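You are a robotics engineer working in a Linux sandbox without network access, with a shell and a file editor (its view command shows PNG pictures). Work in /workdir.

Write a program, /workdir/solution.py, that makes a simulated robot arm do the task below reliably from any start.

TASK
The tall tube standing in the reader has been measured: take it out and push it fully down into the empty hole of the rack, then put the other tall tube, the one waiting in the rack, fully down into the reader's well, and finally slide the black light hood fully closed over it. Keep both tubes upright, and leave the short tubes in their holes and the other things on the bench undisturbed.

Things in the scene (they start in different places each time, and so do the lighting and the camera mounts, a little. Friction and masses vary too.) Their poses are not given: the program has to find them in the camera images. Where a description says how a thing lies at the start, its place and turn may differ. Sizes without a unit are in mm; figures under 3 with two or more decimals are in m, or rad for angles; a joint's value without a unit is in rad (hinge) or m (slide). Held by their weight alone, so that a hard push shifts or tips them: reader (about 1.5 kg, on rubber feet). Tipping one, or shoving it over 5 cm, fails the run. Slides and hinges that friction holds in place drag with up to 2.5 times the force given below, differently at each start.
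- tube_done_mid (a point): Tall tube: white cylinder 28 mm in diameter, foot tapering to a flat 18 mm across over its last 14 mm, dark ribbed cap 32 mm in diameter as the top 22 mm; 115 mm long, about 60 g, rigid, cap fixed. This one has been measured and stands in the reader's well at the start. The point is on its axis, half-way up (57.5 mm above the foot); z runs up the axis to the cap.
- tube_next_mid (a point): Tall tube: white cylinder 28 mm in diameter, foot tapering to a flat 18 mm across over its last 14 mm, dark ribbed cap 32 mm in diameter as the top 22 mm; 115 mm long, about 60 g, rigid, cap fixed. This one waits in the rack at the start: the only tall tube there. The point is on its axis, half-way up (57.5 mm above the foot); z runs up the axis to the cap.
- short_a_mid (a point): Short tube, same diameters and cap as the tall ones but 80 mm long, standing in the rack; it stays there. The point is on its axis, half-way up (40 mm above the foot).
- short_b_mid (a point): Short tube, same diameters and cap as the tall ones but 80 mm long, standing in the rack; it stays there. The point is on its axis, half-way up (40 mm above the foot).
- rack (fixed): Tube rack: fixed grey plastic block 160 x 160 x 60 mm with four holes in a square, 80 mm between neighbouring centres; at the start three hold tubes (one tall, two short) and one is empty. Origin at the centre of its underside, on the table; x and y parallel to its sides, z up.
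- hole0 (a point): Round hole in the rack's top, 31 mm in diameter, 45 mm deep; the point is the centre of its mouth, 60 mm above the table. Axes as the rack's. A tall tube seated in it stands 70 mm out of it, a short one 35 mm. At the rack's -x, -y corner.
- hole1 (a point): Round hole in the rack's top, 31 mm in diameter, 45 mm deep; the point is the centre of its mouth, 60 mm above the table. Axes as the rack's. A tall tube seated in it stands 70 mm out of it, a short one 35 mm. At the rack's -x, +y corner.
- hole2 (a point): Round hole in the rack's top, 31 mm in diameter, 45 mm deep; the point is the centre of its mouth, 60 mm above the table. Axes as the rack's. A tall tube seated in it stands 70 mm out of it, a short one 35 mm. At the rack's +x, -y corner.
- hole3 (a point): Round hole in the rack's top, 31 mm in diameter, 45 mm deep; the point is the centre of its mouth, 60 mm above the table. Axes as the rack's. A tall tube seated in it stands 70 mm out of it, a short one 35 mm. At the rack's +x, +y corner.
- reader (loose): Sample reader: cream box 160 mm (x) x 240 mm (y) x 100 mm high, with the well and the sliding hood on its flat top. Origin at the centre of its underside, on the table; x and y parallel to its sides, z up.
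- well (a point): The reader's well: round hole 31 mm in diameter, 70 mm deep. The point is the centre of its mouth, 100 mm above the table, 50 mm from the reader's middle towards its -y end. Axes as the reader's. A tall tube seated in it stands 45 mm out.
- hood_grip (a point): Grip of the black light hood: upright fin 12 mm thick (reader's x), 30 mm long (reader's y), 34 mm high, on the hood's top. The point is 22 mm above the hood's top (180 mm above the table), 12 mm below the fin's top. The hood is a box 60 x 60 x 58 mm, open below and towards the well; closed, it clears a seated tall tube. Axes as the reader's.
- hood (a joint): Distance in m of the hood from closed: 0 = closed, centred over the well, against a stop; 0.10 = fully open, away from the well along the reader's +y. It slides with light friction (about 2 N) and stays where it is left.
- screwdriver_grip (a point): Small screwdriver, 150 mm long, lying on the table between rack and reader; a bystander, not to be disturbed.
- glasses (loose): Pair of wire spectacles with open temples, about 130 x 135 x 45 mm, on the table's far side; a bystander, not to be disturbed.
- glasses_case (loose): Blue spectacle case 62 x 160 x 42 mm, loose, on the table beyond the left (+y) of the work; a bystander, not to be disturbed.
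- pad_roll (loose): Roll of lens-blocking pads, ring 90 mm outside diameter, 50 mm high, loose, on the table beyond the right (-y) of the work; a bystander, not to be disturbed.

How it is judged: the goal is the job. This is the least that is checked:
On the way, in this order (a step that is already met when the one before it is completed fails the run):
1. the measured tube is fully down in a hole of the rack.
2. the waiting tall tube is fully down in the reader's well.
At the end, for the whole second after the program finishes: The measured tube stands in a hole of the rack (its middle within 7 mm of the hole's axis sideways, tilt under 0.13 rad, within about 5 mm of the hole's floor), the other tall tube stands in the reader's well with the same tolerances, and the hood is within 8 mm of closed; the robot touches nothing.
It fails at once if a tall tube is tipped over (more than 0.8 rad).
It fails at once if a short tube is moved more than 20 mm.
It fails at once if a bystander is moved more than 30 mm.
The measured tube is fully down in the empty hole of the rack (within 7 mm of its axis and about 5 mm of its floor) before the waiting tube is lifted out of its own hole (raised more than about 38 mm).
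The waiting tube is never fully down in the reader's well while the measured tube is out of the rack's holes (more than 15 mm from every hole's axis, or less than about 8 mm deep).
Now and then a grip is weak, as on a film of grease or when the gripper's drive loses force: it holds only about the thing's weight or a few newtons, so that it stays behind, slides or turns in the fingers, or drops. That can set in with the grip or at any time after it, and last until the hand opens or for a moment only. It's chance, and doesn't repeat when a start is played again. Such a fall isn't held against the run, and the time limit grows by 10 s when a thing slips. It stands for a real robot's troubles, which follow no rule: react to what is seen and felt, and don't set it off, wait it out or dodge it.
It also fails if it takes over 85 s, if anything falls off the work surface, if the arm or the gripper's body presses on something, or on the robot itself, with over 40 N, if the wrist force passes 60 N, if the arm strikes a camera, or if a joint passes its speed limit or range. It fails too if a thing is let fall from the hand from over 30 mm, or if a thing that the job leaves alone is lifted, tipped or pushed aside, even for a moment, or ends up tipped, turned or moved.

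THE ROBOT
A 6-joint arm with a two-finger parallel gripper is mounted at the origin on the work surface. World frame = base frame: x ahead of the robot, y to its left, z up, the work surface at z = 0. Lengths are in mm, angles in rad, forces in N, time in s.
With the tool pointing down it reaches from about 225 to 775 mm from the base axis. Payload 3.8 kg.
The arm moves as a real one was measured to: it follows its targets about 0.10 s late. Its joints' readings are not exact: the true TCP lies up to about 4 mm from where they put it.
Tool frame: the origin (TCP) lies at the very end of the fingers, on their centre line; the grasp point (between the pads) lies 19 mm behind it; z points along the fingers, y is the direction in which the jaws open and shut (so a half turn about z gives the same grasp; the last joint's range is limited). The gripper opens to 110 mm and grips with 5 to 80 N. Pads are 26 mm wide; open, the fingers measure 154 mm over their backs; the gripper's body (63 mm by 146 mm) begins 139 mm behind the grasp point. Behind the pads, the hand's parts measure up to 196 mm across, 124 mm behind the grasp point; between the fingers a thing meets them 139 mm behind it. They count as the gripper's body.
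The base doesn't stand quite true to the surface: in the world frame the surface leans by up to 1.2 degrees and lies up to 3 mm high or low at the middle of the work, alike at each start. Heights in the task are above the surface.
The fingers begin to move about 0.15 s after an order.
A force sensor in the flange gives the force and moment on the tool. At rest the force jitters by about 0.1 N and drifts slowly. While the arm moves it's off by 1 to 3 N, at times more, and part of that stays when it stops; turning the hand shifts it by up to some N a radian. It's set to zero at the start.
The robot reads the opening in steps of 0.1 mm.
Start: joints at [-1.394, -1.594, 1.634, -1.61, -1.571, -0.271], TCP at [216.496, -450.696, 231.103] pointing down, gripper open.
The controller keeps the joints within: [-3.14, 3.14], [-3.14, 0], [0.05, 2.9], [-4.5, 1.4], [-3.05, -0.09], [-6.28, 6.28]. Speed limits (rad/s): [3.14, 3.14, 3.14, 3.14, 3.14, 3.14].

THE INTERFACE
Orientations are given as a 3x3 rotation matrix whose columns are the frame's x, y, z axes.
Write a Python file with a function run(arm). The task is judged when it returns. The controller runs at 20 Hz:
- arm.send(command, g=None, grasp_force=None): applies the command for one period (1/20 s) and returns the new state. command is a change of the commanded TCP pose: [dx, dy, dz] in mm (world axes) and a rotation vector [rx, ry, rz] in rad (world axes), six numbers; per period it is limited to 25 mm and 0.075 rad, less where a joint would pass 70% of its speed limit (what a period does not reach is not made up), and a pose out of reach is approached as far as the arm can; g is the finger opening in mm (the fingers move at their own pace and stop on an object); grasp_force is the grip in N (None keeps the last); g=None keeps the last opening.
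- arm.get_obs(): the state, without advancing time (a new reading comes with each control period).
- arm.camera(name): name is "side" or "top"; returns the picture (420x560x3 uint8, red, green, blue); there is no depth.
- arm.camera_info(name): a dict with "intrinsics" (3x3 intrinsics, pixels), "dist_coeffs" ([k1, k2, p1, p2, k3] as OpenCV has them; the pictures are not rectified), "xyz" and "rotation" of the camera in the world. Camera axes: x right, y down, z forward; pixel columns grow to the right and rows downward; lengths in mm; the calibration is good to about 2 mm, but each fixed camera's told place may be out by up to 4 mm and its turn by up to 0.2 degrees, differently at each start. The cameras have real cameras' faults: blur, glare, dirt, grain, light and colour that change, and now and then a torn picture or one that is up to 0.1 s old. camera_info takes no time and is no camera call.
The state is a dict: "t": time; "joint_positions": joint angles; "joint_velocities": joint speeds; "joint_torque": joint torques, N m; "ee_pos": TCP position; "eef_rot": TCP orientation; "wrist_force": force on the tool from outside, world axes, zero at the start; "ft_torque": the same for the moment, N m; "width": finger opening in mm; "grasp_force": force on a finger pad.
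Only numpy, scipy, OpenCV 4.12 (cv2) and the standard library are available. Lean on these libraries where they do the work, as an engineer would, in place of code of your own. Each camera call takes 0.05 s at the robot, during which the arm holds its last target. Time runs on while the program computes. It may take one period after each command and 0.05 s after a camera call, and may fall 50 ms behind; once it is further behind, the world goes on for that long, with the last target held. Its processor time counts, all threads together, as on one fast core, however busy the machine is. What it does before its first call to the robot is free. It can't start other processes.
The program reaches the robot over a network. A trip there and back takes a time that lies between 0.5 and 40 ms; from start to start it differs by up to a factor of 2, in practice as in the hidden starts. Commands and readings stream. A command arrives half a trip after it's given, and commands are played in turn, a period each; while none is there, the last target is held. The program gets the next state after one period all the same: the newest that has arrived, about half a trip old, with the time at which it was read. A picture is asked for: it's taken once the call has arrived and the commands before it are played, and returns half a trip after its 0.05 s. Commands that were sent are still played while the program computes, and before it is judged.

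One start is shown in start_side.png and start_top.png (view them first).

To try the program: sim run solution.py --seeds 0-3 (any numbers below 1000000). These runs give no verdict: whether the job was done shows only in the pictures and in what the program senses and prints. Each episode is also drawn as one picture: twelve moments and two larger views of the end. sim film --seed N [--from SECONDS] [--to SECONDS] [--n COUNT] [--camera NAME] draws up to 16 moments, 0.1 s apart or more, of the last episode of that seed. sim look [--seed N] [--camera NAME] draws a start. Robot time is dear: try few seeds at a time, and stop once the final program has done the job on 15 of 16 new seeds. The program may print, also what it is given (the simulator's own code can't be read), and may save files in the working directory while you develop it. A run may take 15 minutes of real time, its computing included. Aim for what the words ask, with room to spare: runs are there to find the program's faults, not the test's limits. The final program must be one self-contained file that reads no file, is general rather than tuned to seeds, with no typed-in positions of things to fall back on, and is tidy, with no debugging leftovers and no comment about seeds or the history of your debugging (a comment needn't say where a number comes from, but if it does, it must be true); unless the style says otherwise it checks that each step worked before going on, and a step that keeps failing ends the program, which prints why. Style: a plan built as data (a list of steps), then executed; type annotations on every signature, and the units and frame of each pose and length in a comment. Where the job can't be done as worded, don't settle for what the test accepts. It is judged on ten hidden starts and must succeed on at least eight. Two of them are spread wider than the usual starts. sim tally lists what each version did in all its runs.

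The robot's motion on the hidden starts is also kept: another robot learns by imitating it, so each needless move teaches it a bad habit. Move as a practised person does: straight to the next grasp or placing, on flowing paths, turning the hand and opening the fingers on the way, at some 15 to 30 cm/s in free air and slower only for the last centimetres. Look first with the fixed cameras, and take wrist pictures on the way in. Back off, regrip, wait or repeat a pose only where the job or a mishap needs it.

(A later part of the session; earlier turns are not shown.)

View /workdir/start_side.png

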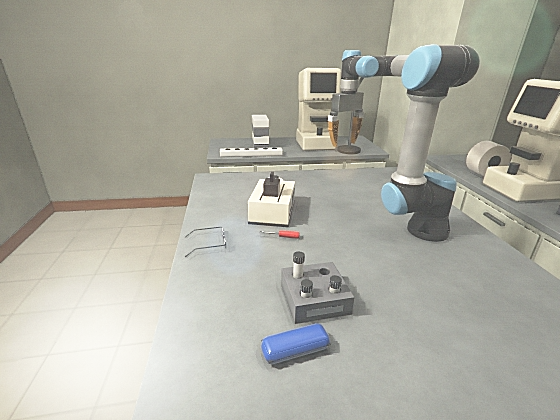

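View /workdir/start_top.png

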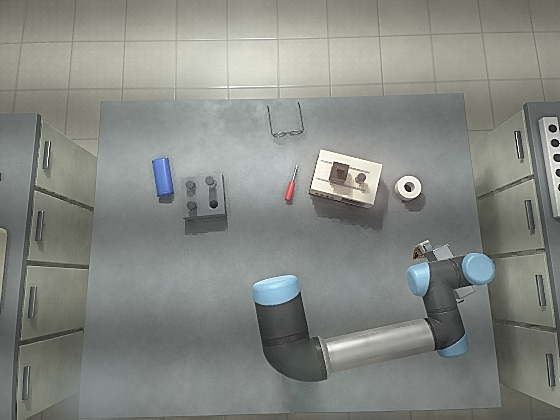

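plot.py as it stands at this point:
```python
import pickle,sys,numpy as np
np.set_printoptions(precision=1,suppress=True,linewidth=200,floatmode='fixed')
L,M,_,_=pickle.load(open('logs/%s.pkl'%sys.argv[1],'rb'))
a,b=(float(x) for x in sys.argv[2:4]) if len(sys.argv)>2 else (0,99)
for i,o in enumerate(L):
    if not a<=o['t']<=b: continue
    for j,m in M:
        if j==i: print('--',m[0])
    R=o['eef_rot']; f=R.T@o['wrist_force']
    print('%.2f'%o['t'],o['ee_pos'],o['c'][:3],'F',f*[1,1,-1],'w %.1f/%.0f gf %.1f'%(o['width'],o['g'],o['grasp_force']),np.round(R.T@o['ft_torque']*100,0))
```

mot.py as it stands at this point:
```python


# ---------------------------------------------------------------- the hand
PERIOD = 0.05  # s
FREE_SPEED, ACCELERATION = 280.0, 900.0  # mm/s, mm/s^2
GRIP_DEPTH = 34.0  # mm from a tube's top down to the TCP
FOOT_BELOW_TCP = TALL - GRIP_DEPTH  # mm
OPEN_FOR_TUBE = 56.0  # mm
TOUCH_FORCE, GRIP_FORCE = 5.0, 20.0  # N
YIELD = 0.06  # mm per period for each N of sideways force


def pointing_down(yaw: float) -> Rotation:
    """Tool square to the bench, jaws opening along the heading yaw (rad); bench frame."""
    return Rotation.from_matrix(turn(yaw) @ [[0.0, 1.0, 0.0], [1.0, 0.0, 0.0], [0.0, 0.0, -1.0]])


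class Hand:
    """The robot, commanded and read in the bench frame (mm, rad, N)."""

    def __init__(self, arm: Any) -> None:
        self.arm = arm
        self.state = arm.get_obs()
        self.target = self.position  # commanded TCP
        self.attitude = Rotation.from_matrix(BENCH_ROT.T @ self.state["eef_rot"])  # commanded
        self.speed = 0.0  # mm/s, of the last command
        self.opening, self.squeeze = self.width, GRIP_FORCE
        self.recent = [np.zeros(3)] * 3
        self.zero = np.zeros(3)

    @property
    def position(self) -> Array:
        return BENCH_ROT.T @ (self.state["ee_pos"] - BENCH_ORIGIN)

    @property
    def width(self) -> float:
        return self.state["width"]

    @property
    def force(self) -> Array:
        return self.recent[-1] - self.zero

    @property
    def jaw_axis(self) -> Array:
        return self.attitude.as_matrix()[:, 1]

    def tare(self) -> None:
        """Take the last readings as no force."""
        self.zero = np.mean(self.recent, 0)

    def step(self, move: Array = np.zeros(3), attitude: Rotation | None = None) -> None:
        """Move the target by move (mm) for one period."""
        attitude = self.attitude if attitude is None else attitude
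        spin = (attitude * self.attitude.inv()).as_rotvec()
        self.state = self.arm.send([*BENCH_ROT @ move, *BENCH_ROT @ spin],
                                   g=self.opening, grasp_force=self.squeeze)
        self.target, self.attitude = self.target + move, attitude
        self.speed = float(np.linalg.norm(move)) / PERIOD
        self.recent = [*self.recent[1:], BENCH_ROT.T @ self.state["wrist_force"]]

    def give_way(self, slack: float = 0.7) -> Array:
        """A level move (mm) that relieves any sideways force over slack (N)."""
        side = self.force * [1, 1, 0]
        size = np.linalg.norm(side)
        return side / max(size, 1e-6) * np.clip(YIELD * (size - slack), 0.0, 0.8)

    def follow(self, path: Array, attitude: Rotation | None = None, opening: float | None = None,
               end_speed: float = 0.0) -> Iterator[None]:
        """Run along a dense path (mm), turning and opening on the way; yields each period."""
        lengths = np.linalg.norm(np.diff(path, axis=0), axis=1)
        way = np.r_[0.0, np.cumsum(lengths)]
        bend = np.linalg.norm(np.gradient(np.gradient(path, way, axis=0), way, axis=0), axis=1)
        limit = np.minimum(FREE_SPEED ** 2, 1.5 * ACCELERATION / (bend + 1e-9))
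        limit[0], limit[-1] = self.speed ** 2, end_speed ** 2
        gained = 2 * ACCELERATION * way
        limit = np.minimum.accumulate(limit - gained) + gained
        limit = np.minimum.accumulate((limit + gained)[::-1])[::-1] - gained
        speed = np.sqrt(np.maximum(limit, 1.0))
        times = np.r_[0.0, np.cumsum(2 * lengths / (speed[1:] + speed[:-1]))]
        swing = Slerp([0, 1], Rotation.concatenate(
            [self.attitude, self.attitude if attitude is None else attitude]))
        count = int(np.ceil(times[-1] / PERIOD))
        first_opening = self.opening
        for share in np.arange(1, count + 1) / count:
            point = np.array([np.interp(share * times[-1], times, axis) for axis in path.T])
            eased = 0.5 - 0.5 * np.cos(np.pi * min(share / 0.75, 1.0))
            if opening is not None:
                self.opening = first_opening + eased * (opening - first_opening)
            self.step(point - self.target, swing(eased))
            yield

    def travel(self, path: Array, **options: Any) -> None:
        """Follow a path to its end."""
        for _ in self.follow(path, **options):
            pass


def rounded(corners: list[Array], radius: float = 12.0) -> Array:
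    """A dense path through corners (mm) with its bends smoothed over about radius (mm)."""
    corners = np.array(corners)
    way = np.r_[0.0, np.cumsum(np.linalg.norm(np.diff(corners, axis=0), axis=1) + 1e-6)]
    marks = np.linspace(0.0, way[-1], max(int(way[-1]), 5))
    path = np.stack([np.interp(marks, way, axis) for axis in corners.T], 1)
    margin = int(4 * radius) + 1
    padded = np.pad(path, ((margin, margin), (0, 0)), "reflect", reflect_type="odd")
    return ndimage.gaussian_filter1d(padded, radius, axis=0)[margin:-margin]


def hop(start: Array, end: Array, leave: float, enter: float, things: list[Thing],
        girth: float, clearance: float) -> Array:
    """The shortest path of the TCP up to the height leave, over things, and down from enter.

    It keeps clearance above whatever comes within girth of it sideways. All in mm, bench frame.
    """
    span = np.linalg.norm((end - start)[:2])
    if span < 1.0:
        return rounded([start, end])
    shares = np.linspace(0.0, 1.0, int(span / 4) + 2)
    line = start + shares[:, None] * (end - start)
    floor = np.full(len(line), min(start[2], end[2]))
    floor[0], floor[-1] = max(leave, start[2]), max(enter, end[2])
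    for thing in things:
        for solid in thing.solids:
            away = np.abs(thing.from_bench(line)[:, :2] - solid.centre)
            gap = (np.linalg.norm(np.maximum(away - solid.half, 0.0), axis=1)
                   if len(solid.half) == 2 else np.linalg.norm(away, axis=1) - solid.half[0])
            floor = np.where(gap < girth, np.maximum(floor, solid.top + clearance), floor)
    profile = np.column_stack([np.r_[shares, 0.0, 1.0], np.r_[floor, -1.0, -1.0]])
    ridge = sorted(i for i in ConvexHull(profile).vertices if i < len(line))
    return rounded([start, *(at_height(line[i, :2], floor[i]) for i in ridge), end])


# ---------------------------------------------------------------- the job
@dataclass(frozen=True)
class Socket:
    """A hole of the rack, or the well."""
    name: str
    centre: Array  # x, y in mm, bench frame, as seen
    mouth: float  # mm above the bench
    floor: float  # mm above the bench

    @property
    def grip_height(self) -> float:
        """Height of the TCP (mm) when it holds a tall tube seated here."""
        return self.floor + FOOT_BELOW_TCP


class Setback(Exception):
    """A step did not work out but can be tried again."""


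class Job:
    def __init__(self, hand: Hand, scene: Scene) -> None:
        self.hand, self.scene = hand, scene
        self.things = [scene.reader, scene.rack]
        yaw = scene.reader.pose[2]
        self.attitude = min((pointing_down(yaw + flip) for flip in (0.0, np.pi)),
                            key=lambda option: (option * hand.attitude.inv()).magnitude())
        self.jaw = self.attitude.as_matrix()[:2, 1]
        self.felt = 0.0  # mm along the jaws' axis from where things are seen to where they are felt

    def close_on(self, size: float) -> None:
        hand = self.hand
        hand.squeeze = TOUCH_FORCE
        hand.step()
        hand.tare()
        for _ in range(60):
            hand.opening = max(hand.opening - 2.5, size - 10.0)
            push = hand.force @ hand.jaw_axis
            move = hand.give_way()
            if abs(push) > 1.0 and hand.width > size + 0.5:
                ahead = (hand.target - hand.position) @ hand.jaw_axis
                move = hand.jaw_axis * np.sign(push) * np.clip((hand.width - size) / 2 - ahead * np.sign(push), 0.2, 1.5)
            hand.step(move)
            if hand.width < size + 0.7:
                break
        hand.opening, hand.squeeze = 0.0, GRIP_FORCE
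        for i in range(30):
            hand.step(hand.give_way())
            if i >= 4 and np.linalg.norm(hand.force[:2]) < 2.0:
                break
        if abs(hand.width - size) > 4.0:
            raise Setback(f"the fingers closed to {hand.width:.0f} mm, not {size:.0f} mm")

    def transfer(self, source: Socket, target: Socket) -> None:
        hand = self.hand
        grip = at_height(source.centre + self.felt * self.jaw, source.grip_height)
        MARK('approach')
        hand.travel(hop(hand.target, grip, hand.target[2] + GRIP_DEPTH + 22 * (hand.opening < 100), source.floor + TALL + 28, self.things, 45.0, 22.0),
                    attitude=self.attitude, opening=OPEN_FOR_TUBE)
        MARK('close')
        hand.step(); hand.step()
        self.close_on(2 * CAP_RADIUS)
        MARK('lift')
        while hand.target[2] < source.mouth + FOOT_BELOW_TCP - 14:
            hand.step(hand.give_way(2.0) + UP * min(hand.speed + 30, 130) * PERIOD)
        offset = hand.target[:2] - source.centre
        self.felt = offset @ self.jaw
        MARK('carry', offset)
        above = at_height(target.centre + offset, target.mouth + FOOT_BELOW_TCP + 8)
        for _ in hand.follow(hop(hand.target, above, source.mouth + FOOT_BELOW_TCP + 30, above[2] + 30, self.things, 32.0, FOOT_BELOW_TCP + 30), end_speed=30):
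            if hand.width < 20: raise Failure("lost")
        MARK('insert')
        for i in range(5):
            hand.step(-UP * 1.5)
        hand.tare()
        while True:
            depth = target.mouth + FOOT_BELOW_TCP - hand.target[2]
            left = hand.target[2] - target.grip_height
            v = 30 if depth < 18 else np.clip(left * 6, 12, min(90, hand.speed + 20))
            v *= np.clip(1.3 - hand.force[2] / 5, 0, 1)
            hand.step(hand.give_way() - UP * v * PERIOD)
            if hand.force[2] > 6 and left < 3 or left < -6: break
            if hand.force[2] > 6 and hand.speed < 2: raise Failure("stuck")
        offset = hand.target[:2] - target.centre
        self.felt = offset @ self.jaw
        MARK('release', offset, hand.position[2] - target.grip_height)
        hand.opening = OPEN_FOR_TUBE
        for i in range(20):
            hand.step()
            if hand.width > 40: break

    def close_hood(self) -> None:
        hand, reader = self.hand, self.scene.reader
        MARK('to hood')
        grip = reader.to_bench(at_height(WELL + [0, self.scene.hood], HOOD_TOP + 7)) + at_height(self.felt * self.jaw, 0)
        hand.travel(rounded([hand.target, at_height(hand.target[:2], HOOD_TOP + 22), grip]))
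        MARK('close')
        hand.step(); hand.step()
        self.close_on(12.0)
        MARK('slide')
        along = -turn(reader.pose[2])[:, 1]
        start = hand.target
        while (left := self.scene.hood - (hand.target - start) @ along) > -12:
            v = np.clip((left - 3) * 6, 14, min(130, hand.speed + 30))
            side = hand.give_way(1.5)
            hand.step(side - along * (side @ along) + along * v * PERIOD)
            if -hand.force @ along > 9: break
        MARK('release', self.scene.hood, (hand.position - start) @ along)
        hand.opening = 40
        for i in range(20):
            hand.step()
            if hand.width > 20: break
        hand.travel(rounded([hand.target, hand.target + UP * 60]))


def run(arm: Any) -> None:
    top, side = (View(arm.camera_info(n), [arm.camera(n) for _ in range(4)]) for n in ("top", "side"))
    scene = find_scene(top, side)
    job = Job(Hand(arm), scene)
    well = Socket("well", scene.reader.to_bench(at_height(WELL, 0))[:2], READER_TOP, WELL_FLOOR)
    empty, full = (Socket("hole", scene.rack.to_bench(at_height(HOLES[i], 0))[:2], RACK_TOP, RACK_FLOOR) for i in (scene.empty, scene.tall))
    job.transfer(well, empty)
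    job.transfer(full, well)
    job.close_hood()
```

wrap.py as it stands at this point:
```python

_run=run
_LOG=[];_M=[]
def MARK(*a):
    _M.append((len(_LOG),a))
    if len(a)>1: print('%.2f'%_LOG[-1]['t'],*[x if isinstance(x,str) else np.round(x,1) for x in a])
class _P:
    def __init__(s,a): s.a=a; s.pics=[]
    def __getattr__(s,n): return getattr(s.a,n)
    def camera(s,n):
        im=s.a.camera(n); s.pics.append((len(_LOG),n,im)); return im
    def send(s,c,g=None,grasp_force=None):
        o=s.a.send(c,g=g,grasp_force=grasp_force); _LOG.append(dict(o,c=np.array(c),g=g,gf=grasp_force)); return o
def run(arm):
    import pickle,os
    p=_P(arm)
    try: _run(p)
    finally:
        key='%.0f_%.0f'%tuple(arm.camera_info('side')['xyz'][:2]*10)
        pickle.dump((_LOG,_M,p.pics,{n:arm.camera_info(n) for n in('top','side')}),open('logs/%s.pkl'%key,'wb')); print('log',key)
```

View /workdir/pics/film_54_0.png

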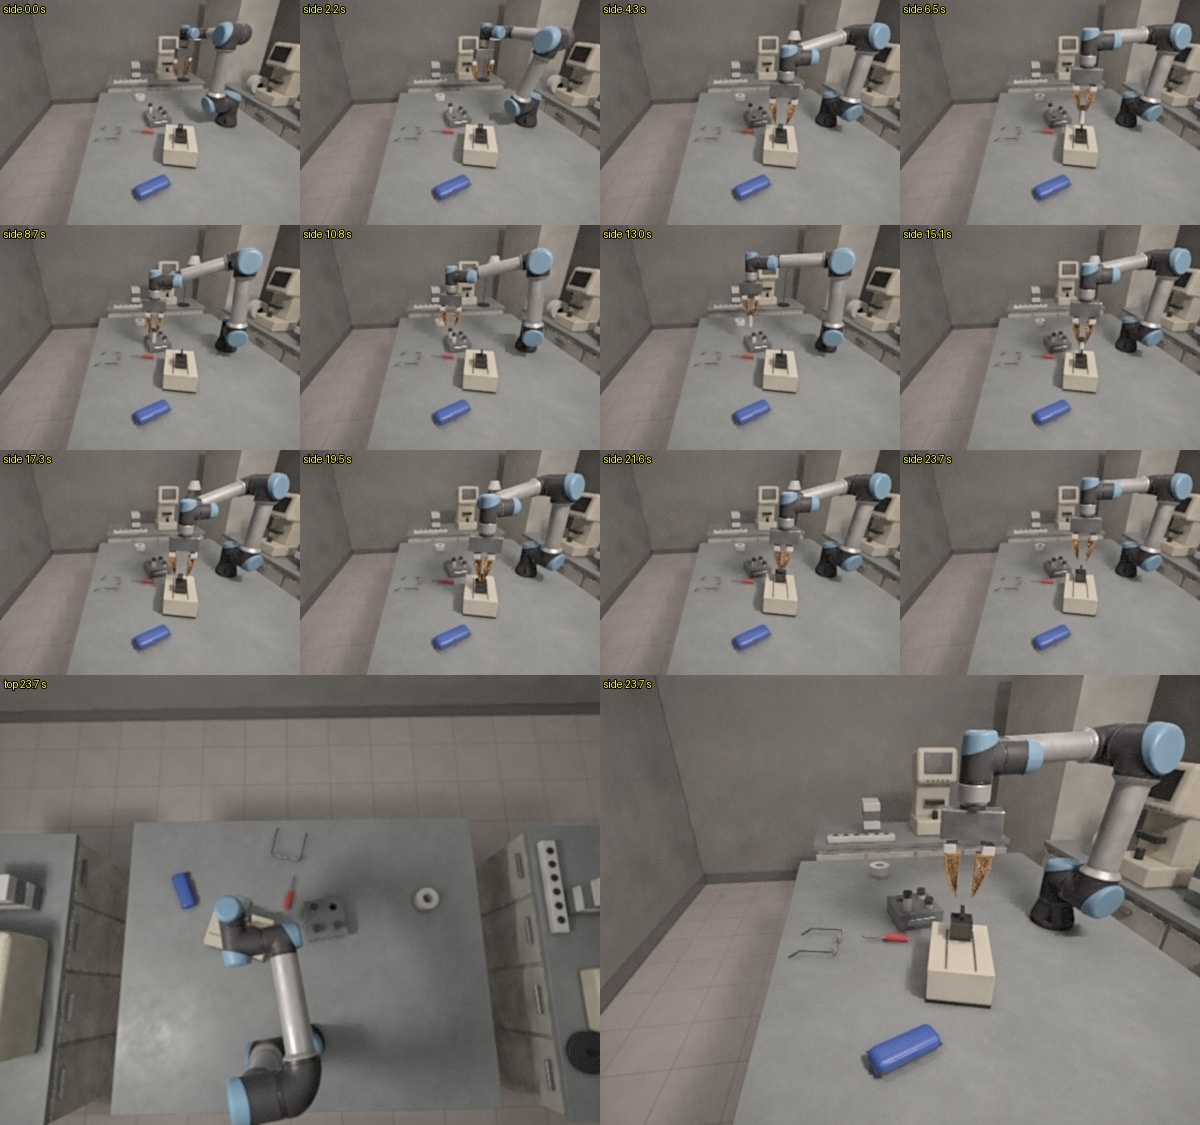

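```bash
cd /workdir; python3 - <<'E'
s=open('mot.py').read()
s=s.replace("self.close_on(2 * CAP_RADIUS)","self.close_on(30.0)").replace("self.close_on(12.0)","self.close_on(11.0)")
open('mot.py','w').write(s)
s=open('wrap.py').read()
s=s.replace("    try: _run(p)\n","    try:\n        _run(p); audit(p)\n")
s+='''
def audit(p):
    arm=p.a; T=arm.get_obs()['t']
    first=lambda n:[im for i,m,im in p.pics if m==n and i==0]
    sc=find_scene(*(View(arm.camera_info(n),first(n)) for n in('top','side')))
    h=Hand(arm); h.travel(rounded([h.target,at_height(h.target[:2],260),np.array([230,-420,260.])]))
    vs=[View(arm.camera_info(n),[p.camera(n) for _ in range(4)]) for n in('top','side')]
    for v,w in zip(vs,sc.views): v.eye,v.axes=w.eye,w.axes
    r0=Thing(sc.reader.pose,reader_solids(0)[:1]); fit(sc.views,[r0],[],[2,1.5,1,1])
    r=Thing(r0.pose,r0.solids); fit(vs,[r],[],[5,4,3,2,1.5,1,1])
    op=np.arange(-10,100,1.); hood=op[np.argmax([fit(vs,[Thing(r.pose,reader_solids(o)[:3])],[],[]) for o in op])]
    ls=list(itertools.permutations(range(4),2))
    lay=ls[np.argmax([fit(vs,[Thing(sc.rack.pose,rack_solids(*l))],[r],[]) for l in ls])]
    print('AUDIT t=%.1f reader moved'%T,np.round((r.pose-r0.pose)*[1,1,57],1),'hood',hood,'rack swapped',lay==(sc.tall,sc.empty))
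'''
open('wrap.py','w').write(s)
E
cat vis.py mot.py wrap.py > dev.py; sim run dev.py --seeds 0-5 | grep -v drawn
```

```text
seed 0: ran (28.05 s, 1.57 s of it while the program computed)
  peaks (forces smoothed over 0.04 s; joint_speed as a share of its limit): {'wrist_N': 15.52, 'joint_speed': 0.38}
  printed:
    6.24 carry [ 0. -0.]
    9.69 release [ 0.2 -0.6] -0.8
    12.59 carry [ 0.4 -0.1]
    16.79 release [1.2 0.3] 0.1
    21.69 release 90.0 100.1
    AUDIT t=22.5 reader moved [ -3.6 -12.8  -0. ] hood 3.0 rack swapped True
    log 7283_10236
seed 1: ran (27.15 s, 1.59 s of it while the program computed)
  peaks (forces smoothed over 0.04 s; joint_speed as a share of its limit): {'wrist_N': 13.82, 'joint_speed': 0.23}
  printed:
    5.21 carry [0. 0.]
    9.26 release [0.3 0.8] -0.9
    12.31 carry [0.5 0.1]
    17.11 release [ 0.7 -0.5] 0.4
    21.71 release 92.0 95.3
    AUDIT t=22.5 reader moved [ 0.3 -1.3  0. ] hood 1.0 rack swapped True
    log 7278_10380
seed 2: ran (29.02 s, 1.51 s of it while the program computed)
  peaks (forces smoothed over 0.04 s; joint_speed as a share of its limit): {'wrist_N': 17.97, 'joint_speed': 0.38}
  printed:
    6.03 carry [-1.6  0.4]
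    10.57 release [-1.6  0.4] -5.7
    13.57 carry [-1.6  0.4]
    17.68 release [-2.   0.7] 0.1
    22.77 release 100.0 110.5
    AUDIT t=23.6 reader moved [ -2.8 -12.7  -0.1] hood 0.0 rack swapped True
    log 7234_10404
seed 3: ran (26.96 s, 1.57 s of it while the program computed)
  peaks (forces smoothed over 0.04 s; joint_speed as a share of its limit): {'wrist_N': 12.82, 'joint_speed': 0.28}
  printed:
    5.10 carry [ 0.1 -0. ]
    9.35 release [0.3 0.4] -0.9
    12.25 carry [0.3 0. ]
    16.60 release [0.7 0. ] 0.3
    21.65 release 86.0 96.0
    AUDIT t=22.4 reader moved [ 0.  -7.3 -0. ] hood -5.0 rack swapped True
    log 7079_10455
seed 4: ran (28.88 s, 1.48 s of it while the program computed)
  peaks (forces smoothed over 0.04 s; joint_speed as a share of its limit): {'wrist_N': 10.43, 'joint_speed': 0.34}
  printed:
    6.16 carry [ 0.4 -0.1]
    10.26 release [ 0.7 -0.7] -0.2
    13.16 carry [ 0.8 -0.2]
    17.41 release [1.8 0.7] -0.2
    22.46 release 94.0 104.1
    AUDIT t=23.3 reader moved [ -4.8 -14.6   0.1] hood 5.0 rack swapped True
    log 7435_10114
seed 5: stopped at 8.74 s: the program stopped with an error, or used up its computing time (8.74 s, 0.67 s of it while the program computed)
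  peaks (forces smoothed over 0.04 s; joint_speed as a share of its limit): {'wrist_N': 12.44, 'joint_speed': 0.34}
  printed:
    Traceback (most recent call last):
      File "/workdir/dev.py", line 648, in run
        _run(p); audit(p)
        ~~~~^^^
      File "/workdir/dev.py", line 628, in run
        job.transfer(well, empty)
        ~~~~~~~~~~~~^^^^^^^^^^^^^
      File "/workdir/dev.py", line 589, in transfer
        if hand.force[2] > 6 and hand.speed < 2: raise Failure("stuck")
                                                 ^^^^^^^^^^^^^^^^^^^^^^
    program.Failure: stuck
    5.03 carry [ 1.8 -0.2]
    log 7119_10348
6 run
```

```bash
cd /workdir; python3 plot.py 7234_10404 4.9 10.9 | cut -c1-130 | awk 'NR<25||NR>60||NR%3==0'; echo; python3 plot.py 7119_10348 3.9 9 | cut -c1-130| awk 'NR<25||NR>70||NR%3==0'
```

```text
4.92 [387.1 195.1 111.9] [ 0.0 -0.0 -0.0] F [-0.9 -0.6  0.7] w 45.4/36 gf 0.0 [-2.0  1.0  1.0]
4.97 [387.1 195.1 111.9] [0.0 0.0 0.0] F [-0.9 -0.6  0.5] w 42.8/34 gf 0.0 [-2.0 -0.0  1.0]
5.03 [387.1 195.1 111.9] [0.0 0.0 0.0] F [-1.1 -0.2  0.7] w 40.5/31 gf 0.0 [-1.0  1.0  1.0]
5.08 [387.1 195.1 111.9] [ 0.0 -0.0 -0.0] F [-0.6 -0.6  0.7] w 37.9/28 gf 0.0 [-1.0  1.0  2.0]
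5.12 [387.1 195.1 111.8] [0.0 0.0 0.0] F [-0.9 -0.3  0.6] w 35.4/26 gf 0.0 [0.0 1.0 2.0]
5.17 [387.1 195.1 111.8] [0.0 0.0 0.0] F [-0.6 -2.4  1.6] w 32.9/24 gf 0.9 [58.0  1.0  3.0]
5.22 [386.9 195.2 111.8] [-1.5  0.4 -0.0] F [-0.9 -4.4  3.3] w 30.5/21 gf 5.4 [128.0  -3.0   3.0]
5.28 [386.4 195.3 111.8] [-0.2  0.0 -0.0] F [-0.9 -2.0  2.3] w 29.5/0 gf 20.0 [61.0 -1.0  3.0]
5.33 [386.0 195.4 111.9] [-0.0  0.0 -0.0] F [-0.8 -0.7  1.0] w 29.5/0 gf 20.0 [13.0 -0.0  1.0]
5.38 [385.7 195.5 111.9] [0.0 0.0 0.0] F [-0.5 -0.7  0.5] w 29.4/0 gf 20.0 [-3.0  1.0  2.0]
5.42 [385.5 195.5 111.9] [0.0 0.0 0.0] F [-0.7 -0.9  0.5] w 29.0/0 gf 16.1 [6.0 1.0 2.0]
5.47 [385.5 195.5 111.9] [0.0 0.0 0.0] F [-0.9 -0.5  0.6] w 29.3/0 gf 13.9 [5.0 0.0 2.0]
-- lift
5.53 [385.5 195.5 111.9] [-0.0 -0.0  1.5] F [-1.0 -1.0  0.3] w 29.3/0 gf 13.6 [2.0 2.0 1.0]
5.58 [385.3 195.5 112.3] [-0.0 -0.0  3.0] F [-0.7 -0.9 -1.0] w 29.3/0 gf 13.6 [-4.0  1.0  2.0]
5.62 [385.3 195.4 113.7] [-0.0 -0.0  4.5] F [-0.9 -0.6 -1.4] w 29.3/0 gf 13.6 [-1.0  2.0  1.0]
5.67 [385.2 195.3 116.5] [-0.0 -0.1  6.0] F [-1.2 -0.1 -2.3] w 29.3/0 gf 13.6 [-1.0  1.0  1.0]
5.72 [385.2 195.3 120.8] [-0.0 -0.1  6.5] F [-1.3  0.2 -1.2] w 29.3/0 gf 13.6 [0.0 0.0 2.0]
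5.78 [385.2 195.3 126.3] [-0.0 -0.1  6.5] F [-1.6 -0.2 -0.7] w 29.3/0 gf 13.6 [-1.0  1.0  2.0]
5.83 [385.3 195.2 132.4] [-0.0 -0.1  6.5] F [-0.9 -0.4 -1.3] w 29.3/0 gf 13.6 [-1.0  1.0  3.0]
5.88 [385.3 195.2 138.9] [-0.0 -0.1  6.5] F [-2.2  0.3 -0.8] w 29.3/0 gf 13.6 [-1.0  1.0  2.0]
5.92 [385.4 195.1 145.4] [-0.0 -0.1  6.5] F [-2.5 -1.1 -0.6] w 29.3/0 gf 13.6 [-1.0  2.0  2.0]
5.97 [385.3 195.1 151.9] [-0.0 -0.1  6.5] F [-0.5 -1.1 -1.5] w 29.3/0 gf 13.6 [-1.0  2.0  1.0]
6.03 [385.3 195.0 158.4] [-0.0 -0.1  6.5] F [-0.6 -0.7 -0.4] w 29.3/0 gf 13.6 [-0.0  1.0  1.0]
6.12 [385.2 194.8 171.7] [-0.0 -0.1  9.7] F [-1.0 -0.3 -1.4] w 29.3/0 gf 13.6 [-1.0  1.0  1.0]
6.28 [385.0 194.5 200.5] [-0.0 -0.2 12.8] F [-3.1 -0.1 -2.1] w 29.3/0 gf 13.6 [-0.0  1.0  3.0]
6.42 [385.7 193.7 236.1] [ 2.0 -2.7  5.4] F [-0.9 -0.8 -0.1] w 29.3/0 gf 13.6 [10.0 10.0  1.0]
6.58 [392.2 185.0 254.0] [ 6.8 -8.6  0.2] F [ 0.0 -1.3 -1.1] w 29.3/0 gf 13.6 [24.0 19.0  1.0]
6.72 [411.3 160.6 256.4] [  8.5 -10.8  -0.6] F [ 1.5 -0.5 -1.4] w 29.3/0 gf 13.6 [9.0 7.0 1.0]
6.88 [436.3 128.7 254.8] [  8.5 -10.8  -0.7] F [-1.2  0.1  1.8] w 29.3/0 gf 13.6 [-0.0  0.0  2.0]
7.03 [461.8  96.1 252.7] [  8.5 -10.8  -0.7] F [ 0.7 -0.5 -1.2] w 29.3/0 gf 13.6 [-1.0  1.0  3.0]
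7.17 [487.3  63.6 250.6] [  8.5 -10.8  -0.7] F [-0.4  0.3 -0.9] w 29.3/0 gf 13.6 [-1.0  0.0  3.0]
7.33 [512.8  31.1 248.5] [  8.5 -10.8  -0.7] F [-1.2 -2.2 -0.9] w 29.3/0 gf 13.6 [-0.0 -0.0  1.0]
7.47 [538.3  -1.5 246.4] [  8.5 -10.8  -0.7] F [-1.9 -0.1 -0.2] w 29.3/0 gf 13.6 [-2.0  1.0  2.0]
7.62 [563.8 -34.0 244.4] [  8.5 -10.8  -0.7] F [-1.3 -0.2 -0.2] w 29.3/0 gf 13.6 [-1.0  0.0  0.0]
7.78 [589.3 -66.5 242.3] [  8.5 -10.8  -0.8] F [-0.1 -2.0 -1.7] w 29.3/0 gf 13.6 [-1.0 -0.0  1.0]
7.83 [597.8 -77.3 241.6] [  8.1 -10.3  -1.9] F [-2.7 -1.8  0.6] w 29.3/0 gf 13.6 [-2.0 -2.0  1.0]
7.88 [606.2 -88.1 240.4] [ 6.7 -8.4 -4.3] F [-2.4 -1.0  0.5] w 29.3/0 gf 13.6 [-10.0  -4.0   1.0]
7.92 [614.1 -98.1 238.2] [ 6.5 -8.2 -7.7] F [-2.0 -0.9  1.6] w 29.3/0 gf 13.6 [-12.0 -10.0   2.0]
7.97 [ 621.3 -107.1  233.8] [ 6.4 -8.0 -9.2] F [-1.6 -1.3  1.9] w 29.3/0 gf 13.6 [-8.0 -5.0  1.0]
8.03 [ 627.9 -115.5  227.0] [ 6.3 -7.9 -9.4] F [-1.2 -1.0  1.4] w 29.3/0 gf 13.6 [-4.0 -2.0  2.0]
8.07 [ 634.3 -123.6  218.5] [ 6.3 -7.9 -9.4] F [-0.6 -1.8  1.5] w 29.3/0 gf 13.6 [-3.0 -2.0  3.0]
8.12 [ 640.6 -131.5  209.3] [ 6.1 -7.7 -9.5] F [-0.2 -0.1  1.4] w 29.3/0 gf 13.6 [-3.0 -1.0  1.0]
8.18 [ 646.8 -139.3  200.0] [ 4.7 -5.8 -9.2] F [-1.8 -0.2 -0.0] w 29.3/0 gf 13.6 [-11.0  -4.0   1.0]
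8.22 [ 652.5 -146.6  190.6] [ 2.5 -3.1 -9.5] F [-2.4 -0.1  0.1] w 29.3/0 gf 13.6 [-23.0 -13.0   2.0]
8.28 [ 657.0 -152.2  181.0] [ 0.9 -1.0 -9.0] F [-2.5  0.1 -0.5] w 29.3/0 gf 13.6 [-29.0 -21.0   0.0]
8.32 [ 659.8 -155.8  171.7] [ 0.2 -0.2 -6.9] F [-1.9  0.5 -0.8] w 29.3/0 gf 13.6 [-26.0 -17.0   2.0]
8.38 [ 661.1 -157.5  163.1] [ 0.1 -0.0 -4.7] F [-1.5 -0.5 -1.9] w 29.3/0 gf 13.6 [-15.0 -11.0   1.0]
8.43 [ 661.6 -158.0  156.0] [ 0.0  0.0 -2.6] F [-1.9  0.9 -1.7] w 29.3/0 gf 13.6 [-8.0 -5.0  3.0]
-- insert
8.47 [ 661.8 -158.2  151.0] [ 0.0  0.0 -1.5] F [-1.8  0.9 -1.2] w 29.3/0 gf 13.6 [-4.0 -2.0  2.0]
8.53 [ 661.9 -158.2  147.9] [ 0.0  0.0 -1.5] F [-1.2  0.2 -1.4] w 29.3/0 gf 13.6 [-2.0 -1.0  2.0]
8.57 [ 662.0 -158.2  145.9] [ 0.0  0.0 -1.5] F [-1.4 -0.3 -1.6] w 29.3/0 gf 13.6 [-2.0  0.0  1.0]
8.62 [ 662.1 -158.2  144.4] [ 0.0  0.0 -1.5] F [-1.4 -0.3 -0.7] w 29.3/0 gf 13.6 [-3.0 -0.0  2.0]
8.68 [ 662.2 -158.2  142.8] [ 0.0  0.0 -1.5] F [-0.6 -0.3 -0.2] w 29.3/0 gf 13.6 [-2.0 -0.0  2.0]
8.72 [ 662.2 -158.2  141.3] [ 0.0  0.0 -1.5] F [-1.0  0.4 -1.4] w 29.3/0 gf 13.6 [-1.0 -0.0  2.0]
8.78 [ 662.2 -158.1  139.9] [ 0.0  0.0 -1.5] F [-1.5 -0.4 -0.5] w 29.3/0 gf 13.6 [-0.0 -0.0  1.0]
8.82 [ 662.2 -158.1  138.4] [ 0.0  0.0 -1.5] F [-1.5 -0.3 -0.5] w 29.3/0 gf 13.6 [-2.0  0.0  2.0]
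8.88 [ 662.2 -158.1  136.9] [ 0.0  0.0 -1.5] F [-1.3 -0.2 -0.7] w 29.3/0 gf 13.6 [-3.0 -1.0  0.0]
8.93 [ 662.2 -158.1  135.4] [ 0.0  0.0 -1.5] F [-1.0 -0.6 -0.7] w 29.3/0 gf 13.6 [-1.0  0.0  1.0]
8.97 [ 662.3 -158.1  133.9] [ 0.0  0.0 -1.5] F [-1.3 -0.2 -0.4] w 29.3/0 gf 13.6 [-1.0 -1.0  1.0]
9.03 [ 662.3 -158.1  132.4] [ 0.0  0.0 -1.5] F [-1.6 -0.9 -0.6] w 29.3/0 gf 13.6 [-1.0  1.0  2.0]
9.07 [ 662.2 -158.1  130.9] [ 0.0  0.0 -1.5] F [-1.3 -0.9 -0.3] w 29.3/0 gf 13.6 [-2.0 -1.0  0.0]
9.12 [ 662.3 -158.1  129.4] [ 0.0  0.0 -1.5] F [-1.5 -0.0 -0.5] w 29.3/0 gf 13.6 [-2.0  0.0  2.0]
9.18 [ 662.2 -158.0  127.9] [ 0.0  0.0 -1.5] F [-1.0 -0.3 -0.9] w 29.3/0 gf 13.6 [-2.0  0.0  2.0]
9.22 [ 662.3 -158.0  126.4] [ 0.0  0.0 -1.5] F [-1.2  0.2 -1.6] w 29.3/0 gf 13.6 [-2.0 -3.0  2.0]
9.28 [ 662.3 -158.0  124.9] [ 0.0  0.0 -1.5] F [-1.3  0.0 -1.0] w 29.3/0 gf 13.6 [-2.0 -4.0  2.0]
9.32 [ 662.3 -158.0  123.4] [ 0.0  0.0 -1.5] F [-1.1  0.0 -0.5] w 29.3/0 gf 13.6 [-2.0 -3.0  1.0]
9.38 [ 662.3 -158.0  121.8] [ 0.0  0.0 -2.5] F [-1.1 -0.5 -0.0] w 29.3/0 gf 13.6 [-1.0 -5.0  1.0]
9.43 [ 662.3 -158.0  120.1] [ 0.0  0.0 -3.5] F [-0.8 -0.6  0.5] w 29.3/0 gf 13.6 [-1.0 -3.0  3.0]
9.47 [ 662.4 -158.0  117.6] [ 0.0  0.0 -4.5] F [-1.0  0.1  0.2] w 29.3/0 gf 13.6 [-1.0 -3.0  2.0]
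9.53 [ 662.4 -158.0  114.3] [ 0.0  0.0 -4.5] F [-2.0 -0.7 -0.6] w 29.3/0 gf 13.6 [-1.0 -3.0  2.0]
9.57 [ 662.4 -157.9  110.2] [ 0.0  0.0 -3.3] F [-2.0  0.3 -0.8] w 29.3/0 gf 13.6 [-3.0 -6.0  2.0]
9.62 [ 662.4 -157.8  106.2] [ 0.0  0.0 -2.3] F [-1.8 -0.8 -0.3] w 29.3/0 gf 13.6 [-3.0 -4.0  2.0]
9.68 [ 662.3 -157.8  102.7] [ 0.0  0.0 -1.6] F [-0.9 -0.4 -0.7] w 29.3/0 gf 13.6 [-1.0 -4.0  1.0]
9.72 [ 662.3 -157.7  100.1] [ 0.0  0.0 -1.1] F [-1.7  0.0 -1.1] w 29.3/0 gf 13.6 [-2.0 -5.0  1.0]
9.78 [ 662.3 -157.8   98.4] [ 0.0  0.0 -0.8] F [-1.6 -0.4 -0.9] w 29.3/0 gf 13.6 [-3.0 -6.0  3.0]
9.82 [ 662.3 -157.7   97.1] [ 0.0  0.0 -0.6] F [-1.4 -0.3 -0.9] w 29.3/0 gf 13.6 [-2.0 -5.0  1.0]
9.88 [ 662.3 -157.7   96.2] [ 0.0  0.0 -0.6] F [-1.2 -0.7 -1.0] w 29.3/0 gf 13.6 [-1.0 -6.0  2.0]
9.93 [ 662.4 -157.7   95.5] [ 0.0  0.0 -0.6] F [-1.6 -0.7 -0.6] w 29.3/0 gf 13.6 [-1.0 -4.0  2.0]
9.97 [ 662.4 -157.7   94.9] [ 0.0  0.0 -0.6] F [-1.6 -0.1 -0.3] w 29.3/0 gf 13.6 [-1.0 -5.0  2.0]
10.03 [ 662.4 -157.7   94.3] [ 0.0  0.0 -0.6] F [-0.7 -0.9 -0.1] w 29.3/0 gf 13.6 [-1.0 -5.0  1.0]
10.07 [ 662.4 -157.8   93.8] [ 0.0  0.0 -0.6] F [-1.4 -0.8  1.5] w 29.3/0 gf 13.6 [10.0 -3.0  2.0]
10.12 [ 662.5 -157.8   93.3] [ 0.0  0.0 -0.5] F [-1.4 -0.6  1.7] w 29.3/0 gf 13.6 [11.0 -2.0  2.0]
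10.18 [ 662.5 -157.7   92.7] [ 0.0  0.0 -0.5] F [-0.9 -0.8  1.5] w 29.3/0 gf 13.6 [12.0 -2.0  1.0]
10.22 [ 662.5 -157.7   92.2] [ 0.0  0.0 -0.5] F [-1.3 -0.7  1.4] w 29.3/0 gf 13.6 [11.0 -1.0  1.0]
10.28 [ 662.5 -157.8   91.8] [ 0.0  0.0 -0.5] F [-1.2 -0.7  1.2] w 29.3/0 gf 13.6 [13.0 -3.0  3.0]
10.32 [ 662.5 -157.7   91.2] [ 0.0  0.0 -0.5] F [-1.3 -0.4  1.1] w 29.3/0 gf 13.6 [12.0 -2.0  2.0]
10.38 [ 662.5 -157.7   90.7] [ 0.0  0.0 -0.5] F [-1.2 -1.2  1.7] w 29.3/0 gf 13.6 [11.0 -1.0  2.0]
10.43 [ 662.5 -157.7   90.2] [-0.0  0.0 -0.5] F [-1.2 -1.0  1.5] w 29.3/0 gf 13.6 [11.0 -2.0  2.0]
10.47 [ 662.5 -157.7   89.7] [ 0.0  0.0 -0.5] F [-1.3 -0.8  0.9] w 29.1/0 gf 13.6 [ 7.0 -2.0  3.0]
10.53 [ 662.5 -157.7   89.1] [ 0.0  0.0 -0.6] F [-1.0 -0.9  1.0] w 29.1/0 gf 13.6 [10.0 -3.0  2.0]
10.57 [ 662.5 -157.7   88.6] [ 0.0  0.0 -0.6] F [-1.1 -0.7  1.2] w 29.1/0 gf 13.6 [11.0 -2.0  2.0]
-- release
10.62 [ 662.5 -157.7   88.1] [0.0 0.0 0.0] F [-1.0 -0.7  1.3] w 29.1/56 gf 13.6 [10.0 -2.0  3.0]
10.68 [ 662.5 -157.7   87.8] [0.0 0.0 0.0] F [-0.9 -0.7  4.2] w 28.4/56 gf 20.0 [24.0 -4.0  1.0]
10.72 [ 662.6 -157.8   87.7] [0.0 0.0 0.0] F [-0.7 -0.9  4.2] w 28.4/56 gf 20.0 [25.0 -2.0  2.0]
10.78 [ 662.6 -157.8   87.6] [0.0 0.0 0.0] F [-0.7 -0.3  0.7] w 33.3/56 gf 0.0 [-5.0 -0.0  0.0]
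10.82 [ 662.5 -157.7   87.5] [0.0 0.0 0.0] F [-1.0 -0.4  0.1] w 46.6/56 gf 0.0 [-0.0  0.0  2.0]
-- approach
10.88 [ 662.5 -157.6   87.3] [-0.0 -0.0  1.2] F [-1.3 -0.6  0.1] w 52.8/56 gf 0.0 [-2.0  1.0  3.0]

3.93 [ 559.5 -297.5  107.3] [0.0 0.0 0.0] F [-0.0  1.7 -0.1] w 45.4/36 gf 0.0 [-10.0  -2.0  -3.0]
3.98 [ 559.5 -297.5  107.3] [0.0 0.0 0.0] F [-0.0  1.7  0.2] w 42.8/34 gf 0.0 [-9.0 -1.0 -4.0]
4.03 [ 559.5 -297.5  107.2] [0.0 0.0 0.0] F [-0.0  1.9  0.2] w 40.5/31 gf 0.0 [-13.0  -3.0  -3.0]
4.08 [ 559.5 -297.5  107.3] [0.0 0.0 0.0] F [ 0.0  1.7 -0.0] w 37.9/28 gf 0.0 [-9.0 -2.0 -4.0]
4.13 [ 559.5 -297.5  107.3] [0.0 0.0 0.0] F [0.3 2.2 0.1] w 35.4/26 gf 0.4 [-39.0  -3.0  -5.0]
4.18 [ 559.7 -297.6  107.4] [ 1.5 -0.2  0.0] F [0.2 3.8 1.7] w 32.9/24 gf 1.1 [-79.0  -2.0  -4.0]
4.23 [ 560.2 -297.7  107.5] [ 0.2 -0.0  0.0] F [-0.0  3.3  1.5] w 30.7/21 gf 5.4 [-73.0  -1.0  -4.0]
4.28 [ 560.8 -297.8  107.5] [ 0.1 -0.0  0.0] F [0.3 2.4 1.9] w 29.5/0 gf 20.0 [-32.0  -1.0  -4.0]
4.33 [ 561.1 -297.8  107.5] [0.0 0.0 0.0] F [0.3 1.5 2.4] w 29.5/0 gf 20.0 [-11.0  -3.0  -3.0]
4.38 [ 561.3 -297.8  107.5] [0.0 0.0 0.0] F [-0.1  1.4  2.7] w 29.5/0 gf 20.0 [-3.0 -2.0 -4.0]
4.43 [ 561.3 -297.9  107.5] [0.0 0.0 0.0] F [0.0 1.4 2.5] w 29.5/0 gf 20.0 [ 1.0 -2.0 -3.0]
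4.48 [ 561.3 -297.8  107.5] [0.0 0.0 0.0] F [0.1 1.2 2.4] w 29.5/0 gf 20.0 [ 5.0 -3.0 -3.0]
-- lift
4.53 [ 561.4 -297.9  107.5] [-0.0 -0.0  1.5] F [0.0 1.1 2.3] w 29.5/0 gf 20.0 [-2.0 -5.0 -3.0]
4.58 [ 561.3 -297.8  107.8] [-0.0 -0.0  3.0] F [-0.0  1.7 -1.0] w 29.5/0 gf 20.0 [-10.0  -3.0  -4.0]
4.63 [ 561.1 -297.7  109.1] [-0.0 -0.0  4.5] F [ 0.3  2.3 -1.9] w 29.5/0 gf 20.0 [-9.0 -2.0 -5.0]
4.68 [ 561.1 -297.7  111.9] [-0.0 -0.1  6.0] F [ 0.3  1.8 -2.1] w 29.5/0 gf 20.0 [-13.0  -1.0  -3.0]
4.73 [ 561.0 -297.7  116.1] [-0.0 -0.1  6.5] F [ 1.5  1.4 -1.3] w 29.5/0 gf 20.0 [-12.0   0.0  -3.0]
4.78 [ 561.1 -297.8  121.6] [-0.0 -0.1  6.5] F [-0.7  0.3 -1.3] w 29.5/0 gf 20.0 [-14.0   0.0  -4.0]
4.83 [ 561.1 -297.9  127.8] [-0.0 -0.1  6.5] F [ 0.4  1.1 -1.6] w 29.5/0 gf 20.0 [-12.0   0.0  -3.0]
4.88 [ 561.1 -298.0  134.3] [-0.0 -0.1  6.5] F [ 1.5  0.2 -1.6] w 29.5/0 gf 20.0 [-11.0   1.0  -3.0]
4.93 [ 561.1 -298.1  140.8] [-0.0 -0.1  6.5] F [ 0.7  0.7 -1.2] w 29.5/0 gf 20.0 [-10.0  -2.0  -3.0]
4.98 [ 561.1 -298.2  147.3] [-0.0 -0.1  6.5] F [ 0.3  0.8 -1.0] w 29.5/0 gf 20.0 [-12.0  -0.0  -4.0]
5.03 [ 561.1 -298.3  153.8] [-0.0 -0.1  6.5] F [ 1.3  1.8 -1.0] w 29.5/0 gf 20.0 [-12.0   1.0  -2.0]
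5.13 [ 561.0 -298.4  167.1] [-0.0 -0.1  9.8] F [ 0.2  2.6 -0.9] w 29.5/0 gf 20.0 [-12.0  -1.0  -3.0]
5.28 [ 560.8 -298.7  196.0] [-0.1 -0.1 13.9] F [-0.1  2.2 -1.7] w 29.5/0 gf 20.0 [-13.0  -0.0  -4.0]
5.43 [ 560.9 -298.3  235.6] [-0.5  5.3  9.7] F [-1.5  1.9 -0.7] w 29.5/0 gf 20.0 [-18.0 -20.0  -5.0]
5.58 [ 559.2 -283.1  267.4] [-0.9  9.9  9.5] F [-0.2  3.6 -1.7] w 29.5/0 gf 20.0 [-17.0 -19.0  -5.0]
5.73 [ 556.9 -254.7  293.1] [-1.1 12.9  1.2] F [0.6 2.4 1.8] w 29.5/0 gf 20.0 [-13.0 -12.0  -6.0]
5.88 [ 553.6 -218.0  299.9] [-1.2 13.8  0.1] F [-1.2  1.3  0.8] w 29.5/0 gf 20.0 [-11.0  -6.0  -3.0]
6.03 [ 550.1 -176.6  300.1] [-1.2 13.8 -1.5] F [-0.9  2.2 -0.7] w 29.5/0 gf 20.0 [-12.0  -3.0  -6.0]
6.18 [ 546.5 -135.3  296.5] [-1.2 13.7 -1.7] F [-1.8  2.6 -0.3] w 29.5/0 gf 20.0 [-10.0  -4.0  -4.0]
6.33 [543.0 -94.1 291.5] [-1.2 13.7 -1.7] F [-0.3  1.0 -1.1] w 29.5/0 gf 20.0 [-10.0  -1.0  -4.0]
6.48 [539.4 -52.9 286.5] [-1.2 13.7 -1.7] F [-1.5  2.7 -1.2] w 29.5/0 gf 20.0 [-13.0  -2.0  -5.0]
6.63 [535.9 -11.7 281.5] [-1.2 13.7 -1.7] F [ 0.6  2.5 -0.3] w 29.5/0 gf 20.0 [-11.0  -4.0  -6.0]
6.78 [532.4  29.5 276.4] [-1.2 13.7 -1.7] F [-1.0  0.4 -0.9] w 29.5/0 gf 20.0 [-12.0  -2.0  -5.0]
6.93 [528.9  70.6 271.5] [-1.2 13.7 -1.7] F [ 0.1  1.7 -1.9] w 29.5/0 gf 20.0 [-11.0  -2.0  -4.0]
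7.08 [525.4 111.8 266.4] [-1.2 13.7 -1.7] F [-1.0  0.4 -1.1] w 29.5/0 gf 20.0 [-11.0  -3.0  -4.0]
7.23 [521.9 153.0 261.4] [-1.2 13.7 -1.7] F [-0.7  1.8 -0.0] w 29.5/0 gf 20.0 [-10.0  -0.0  -5.0]
7.33 [519.5 180.4 258.0] [-1.2 13.7 -1.7] F [-0.1  0.6  0.5] w 29.5/0 gf 20.0 [-10.0  -1.0  -4.0]
7.38 [518.3 194.1 256.3] [-1.2 13.7 -1.7] F [-1.3  2.9 -0.4] w 29.5/0 gf 20.0 [-11.0  -2.0  -6.0]
7.43 [517.2 207.8 254.7] [-1.2 13.7 -1.7] F [-0.9  2.1  0.6] w 29.5/0 gf 20.0 [-11.0  -2.0  -5.0]
7.48 [516.0 221.6 253.0] [-1.2 13.7 -1.7] F [ 0.1  3.2 -0.1] w 29.5/0 gf 20.0 [-12.0   0.0  -4.0]
7.53 [514.8 235.3 251.4] [-1.2 13.7 -1.7] F [-0.7  1.4  0.3] w 29.5/0 gf 20.0 [-10.0  -1.0  -5.0]
7.58 [513.6 249.0 249.7] [-1.2 13.7 -1.8] F [-1.8  1.9 -0.6] w 29.5/0 gf 20.0 [-11.0  -1.0  -4.0]
7.63 [512.5 262.8 248.0] [-1.2 13.6 -2.6] F [-0.8  1.5 -0.5] w 29.5/0 gf 20.0 [-10.0   1.0  -5.0]
7.68 [511.3 276.5 246.0] [-1.1 12.9 -5.0] F [-0.1  0.1 -0.4] w 29.5/0 gf 20.0 [-9.0  2.0 -5.0]
7.73 [510.3 289.9 243.1] [-1.0 11.8 -7.2] F [ 0.9  2.4 -0.0] w 29.5/0 gf 20.0 [-9.0  5.0 -4.0]
7.78 [509.3 302.7 238.4] [-0.9 11.4 -7.8] F [-0.1  2.1  1.5] w 29.5/0 gf 20.0 [-6.0  7.0 -4.0]
7.83 [508.3 314.8 231.9] [-0.9 11.4 -7.9] F [-0.3  0.9 -0.4] w 29.5/0 gf 20.0 [-10.0   4.0  -4.0]
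7.88 [507.2 326.4 224.4] [-0.9 11.4 -7.9] F [-0.7  3.6  0.4] w 29.5/0 gf 20.0 [-8.0  1.0 -4.0]
7.93 [506.2 337.9 216.6] [-0.9 11.4 -7.9] F [-0.6  3.4 -1.0] w 29.5/0 gf 20.0 [-10.0   1.0  -5.0]
7.98 [505.3 349.3 208.8] [-0.9 10.6 -7.8] F [ 0.3  1.9 -0.7] w 29.5/0 gf 20.0 [-10.0   2.0  -4.0]
8.03 [504.3 360.4 200.9] [-0.6  7.9 -7.7] F [ 2.1  2.4 -1.2] w 29.5/0 gf 20.0 [-8.0 10.0 -4.0]
8.08 [503.4 370.4 193.1] [-0.3  4.4 -8.4] F [ 0.7  2.5 -0.2] w 29.5/0 gf 20.0 [-5.0 27.0 -4.0]
8.13 [502.7 378.2 185.1] [-0.1  1.7 -9.0] F [2.0 2.1 0.2] w 29.5/0 gf 20.0 [-2.0 32.0 -4.0]
8.18 [502.3 383.2 176.8] [ 0.0  0.4 -7.0] F [ 1.4  2.1 -0.5] w 29.5/0 gf 20.0 [-4.0 26.0 -4.0]
8.23 [502.0 385.8 168.5] [ 0.0  0.1 -4.8] F [ 1.8  2.1 -1.7] w 29.5/0 gf 20.0 [-6.0 17.0 -3.0]
8.28 [501.8 386.8 161.5] [ 0.0  0.1 -2.6] F [ 0.6  1.6 -1.9] w 29.5/0 gf 20.0 [-7.0  8.0 -3.0]
-- insert
8.33 [501.7 387.2 156.4] [ 0.0  0.0 -1.5] F [ 0.8  1.8 -1.0] w 29.5/0 gf 20.0 [-7.0  5.0 -2.0]
8.38 [501.8 387.3 153.2] [ 0.0  0.0 -1.5] F [ 0.2  1.8 -2.0] w 29.5/0 gf 20.0 [-9.0  1.0 -4.0]
8.43 [501.9 387.4 151.2] [ 0.0  0.0 -1.5] F [ 0.2  2.2 -0.3] w 29.5/0 gf 20.0 [-10.0   2.0  -4.0]
8.48 [502.0 387.5 149.7] [ 0.0  0.0 -1.5] F [ 0.3  1.7 -0.0] w 29.5/0 gf 20.0 [-11.0   2.0  -2.0]
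8.53 [502.0 387.5 148.1] [ 0.0  0.0 -1.5] F [ 0.4  1.6 -0.3] w 29.5/0 gf 20.0 [-9.0  0.0 -4.0]
8.58 [502.0 387.5 146.6] [ 0.0  0.0 -1.5] F [ 0.9  2.3 -0.0] w 29.5/0 gf 20.0 [-10.0   3.0  -2.0]
8.63 [502.1 387.5 145.1] [ 0.0  0.0 -1.5] F [ 0.7  1.8 -0.3] w 29.5/0 gf 20.0 [-9.0  0.0 -5.0]
8.68 [502.1 387.6 143.7] [ 0.0  0.0 -1.5] F [0.7 1.6 6.6] w 29.5/0 gf 20.0 [11.0 16.0 -3.0]
8.73 [502.6 387.9 143.0] [0.0 0.0 0.0] F [ 1.4  1.5 16.7] w 29.5/0 gf 20.0 [17.0 27.0 -3.0]
```

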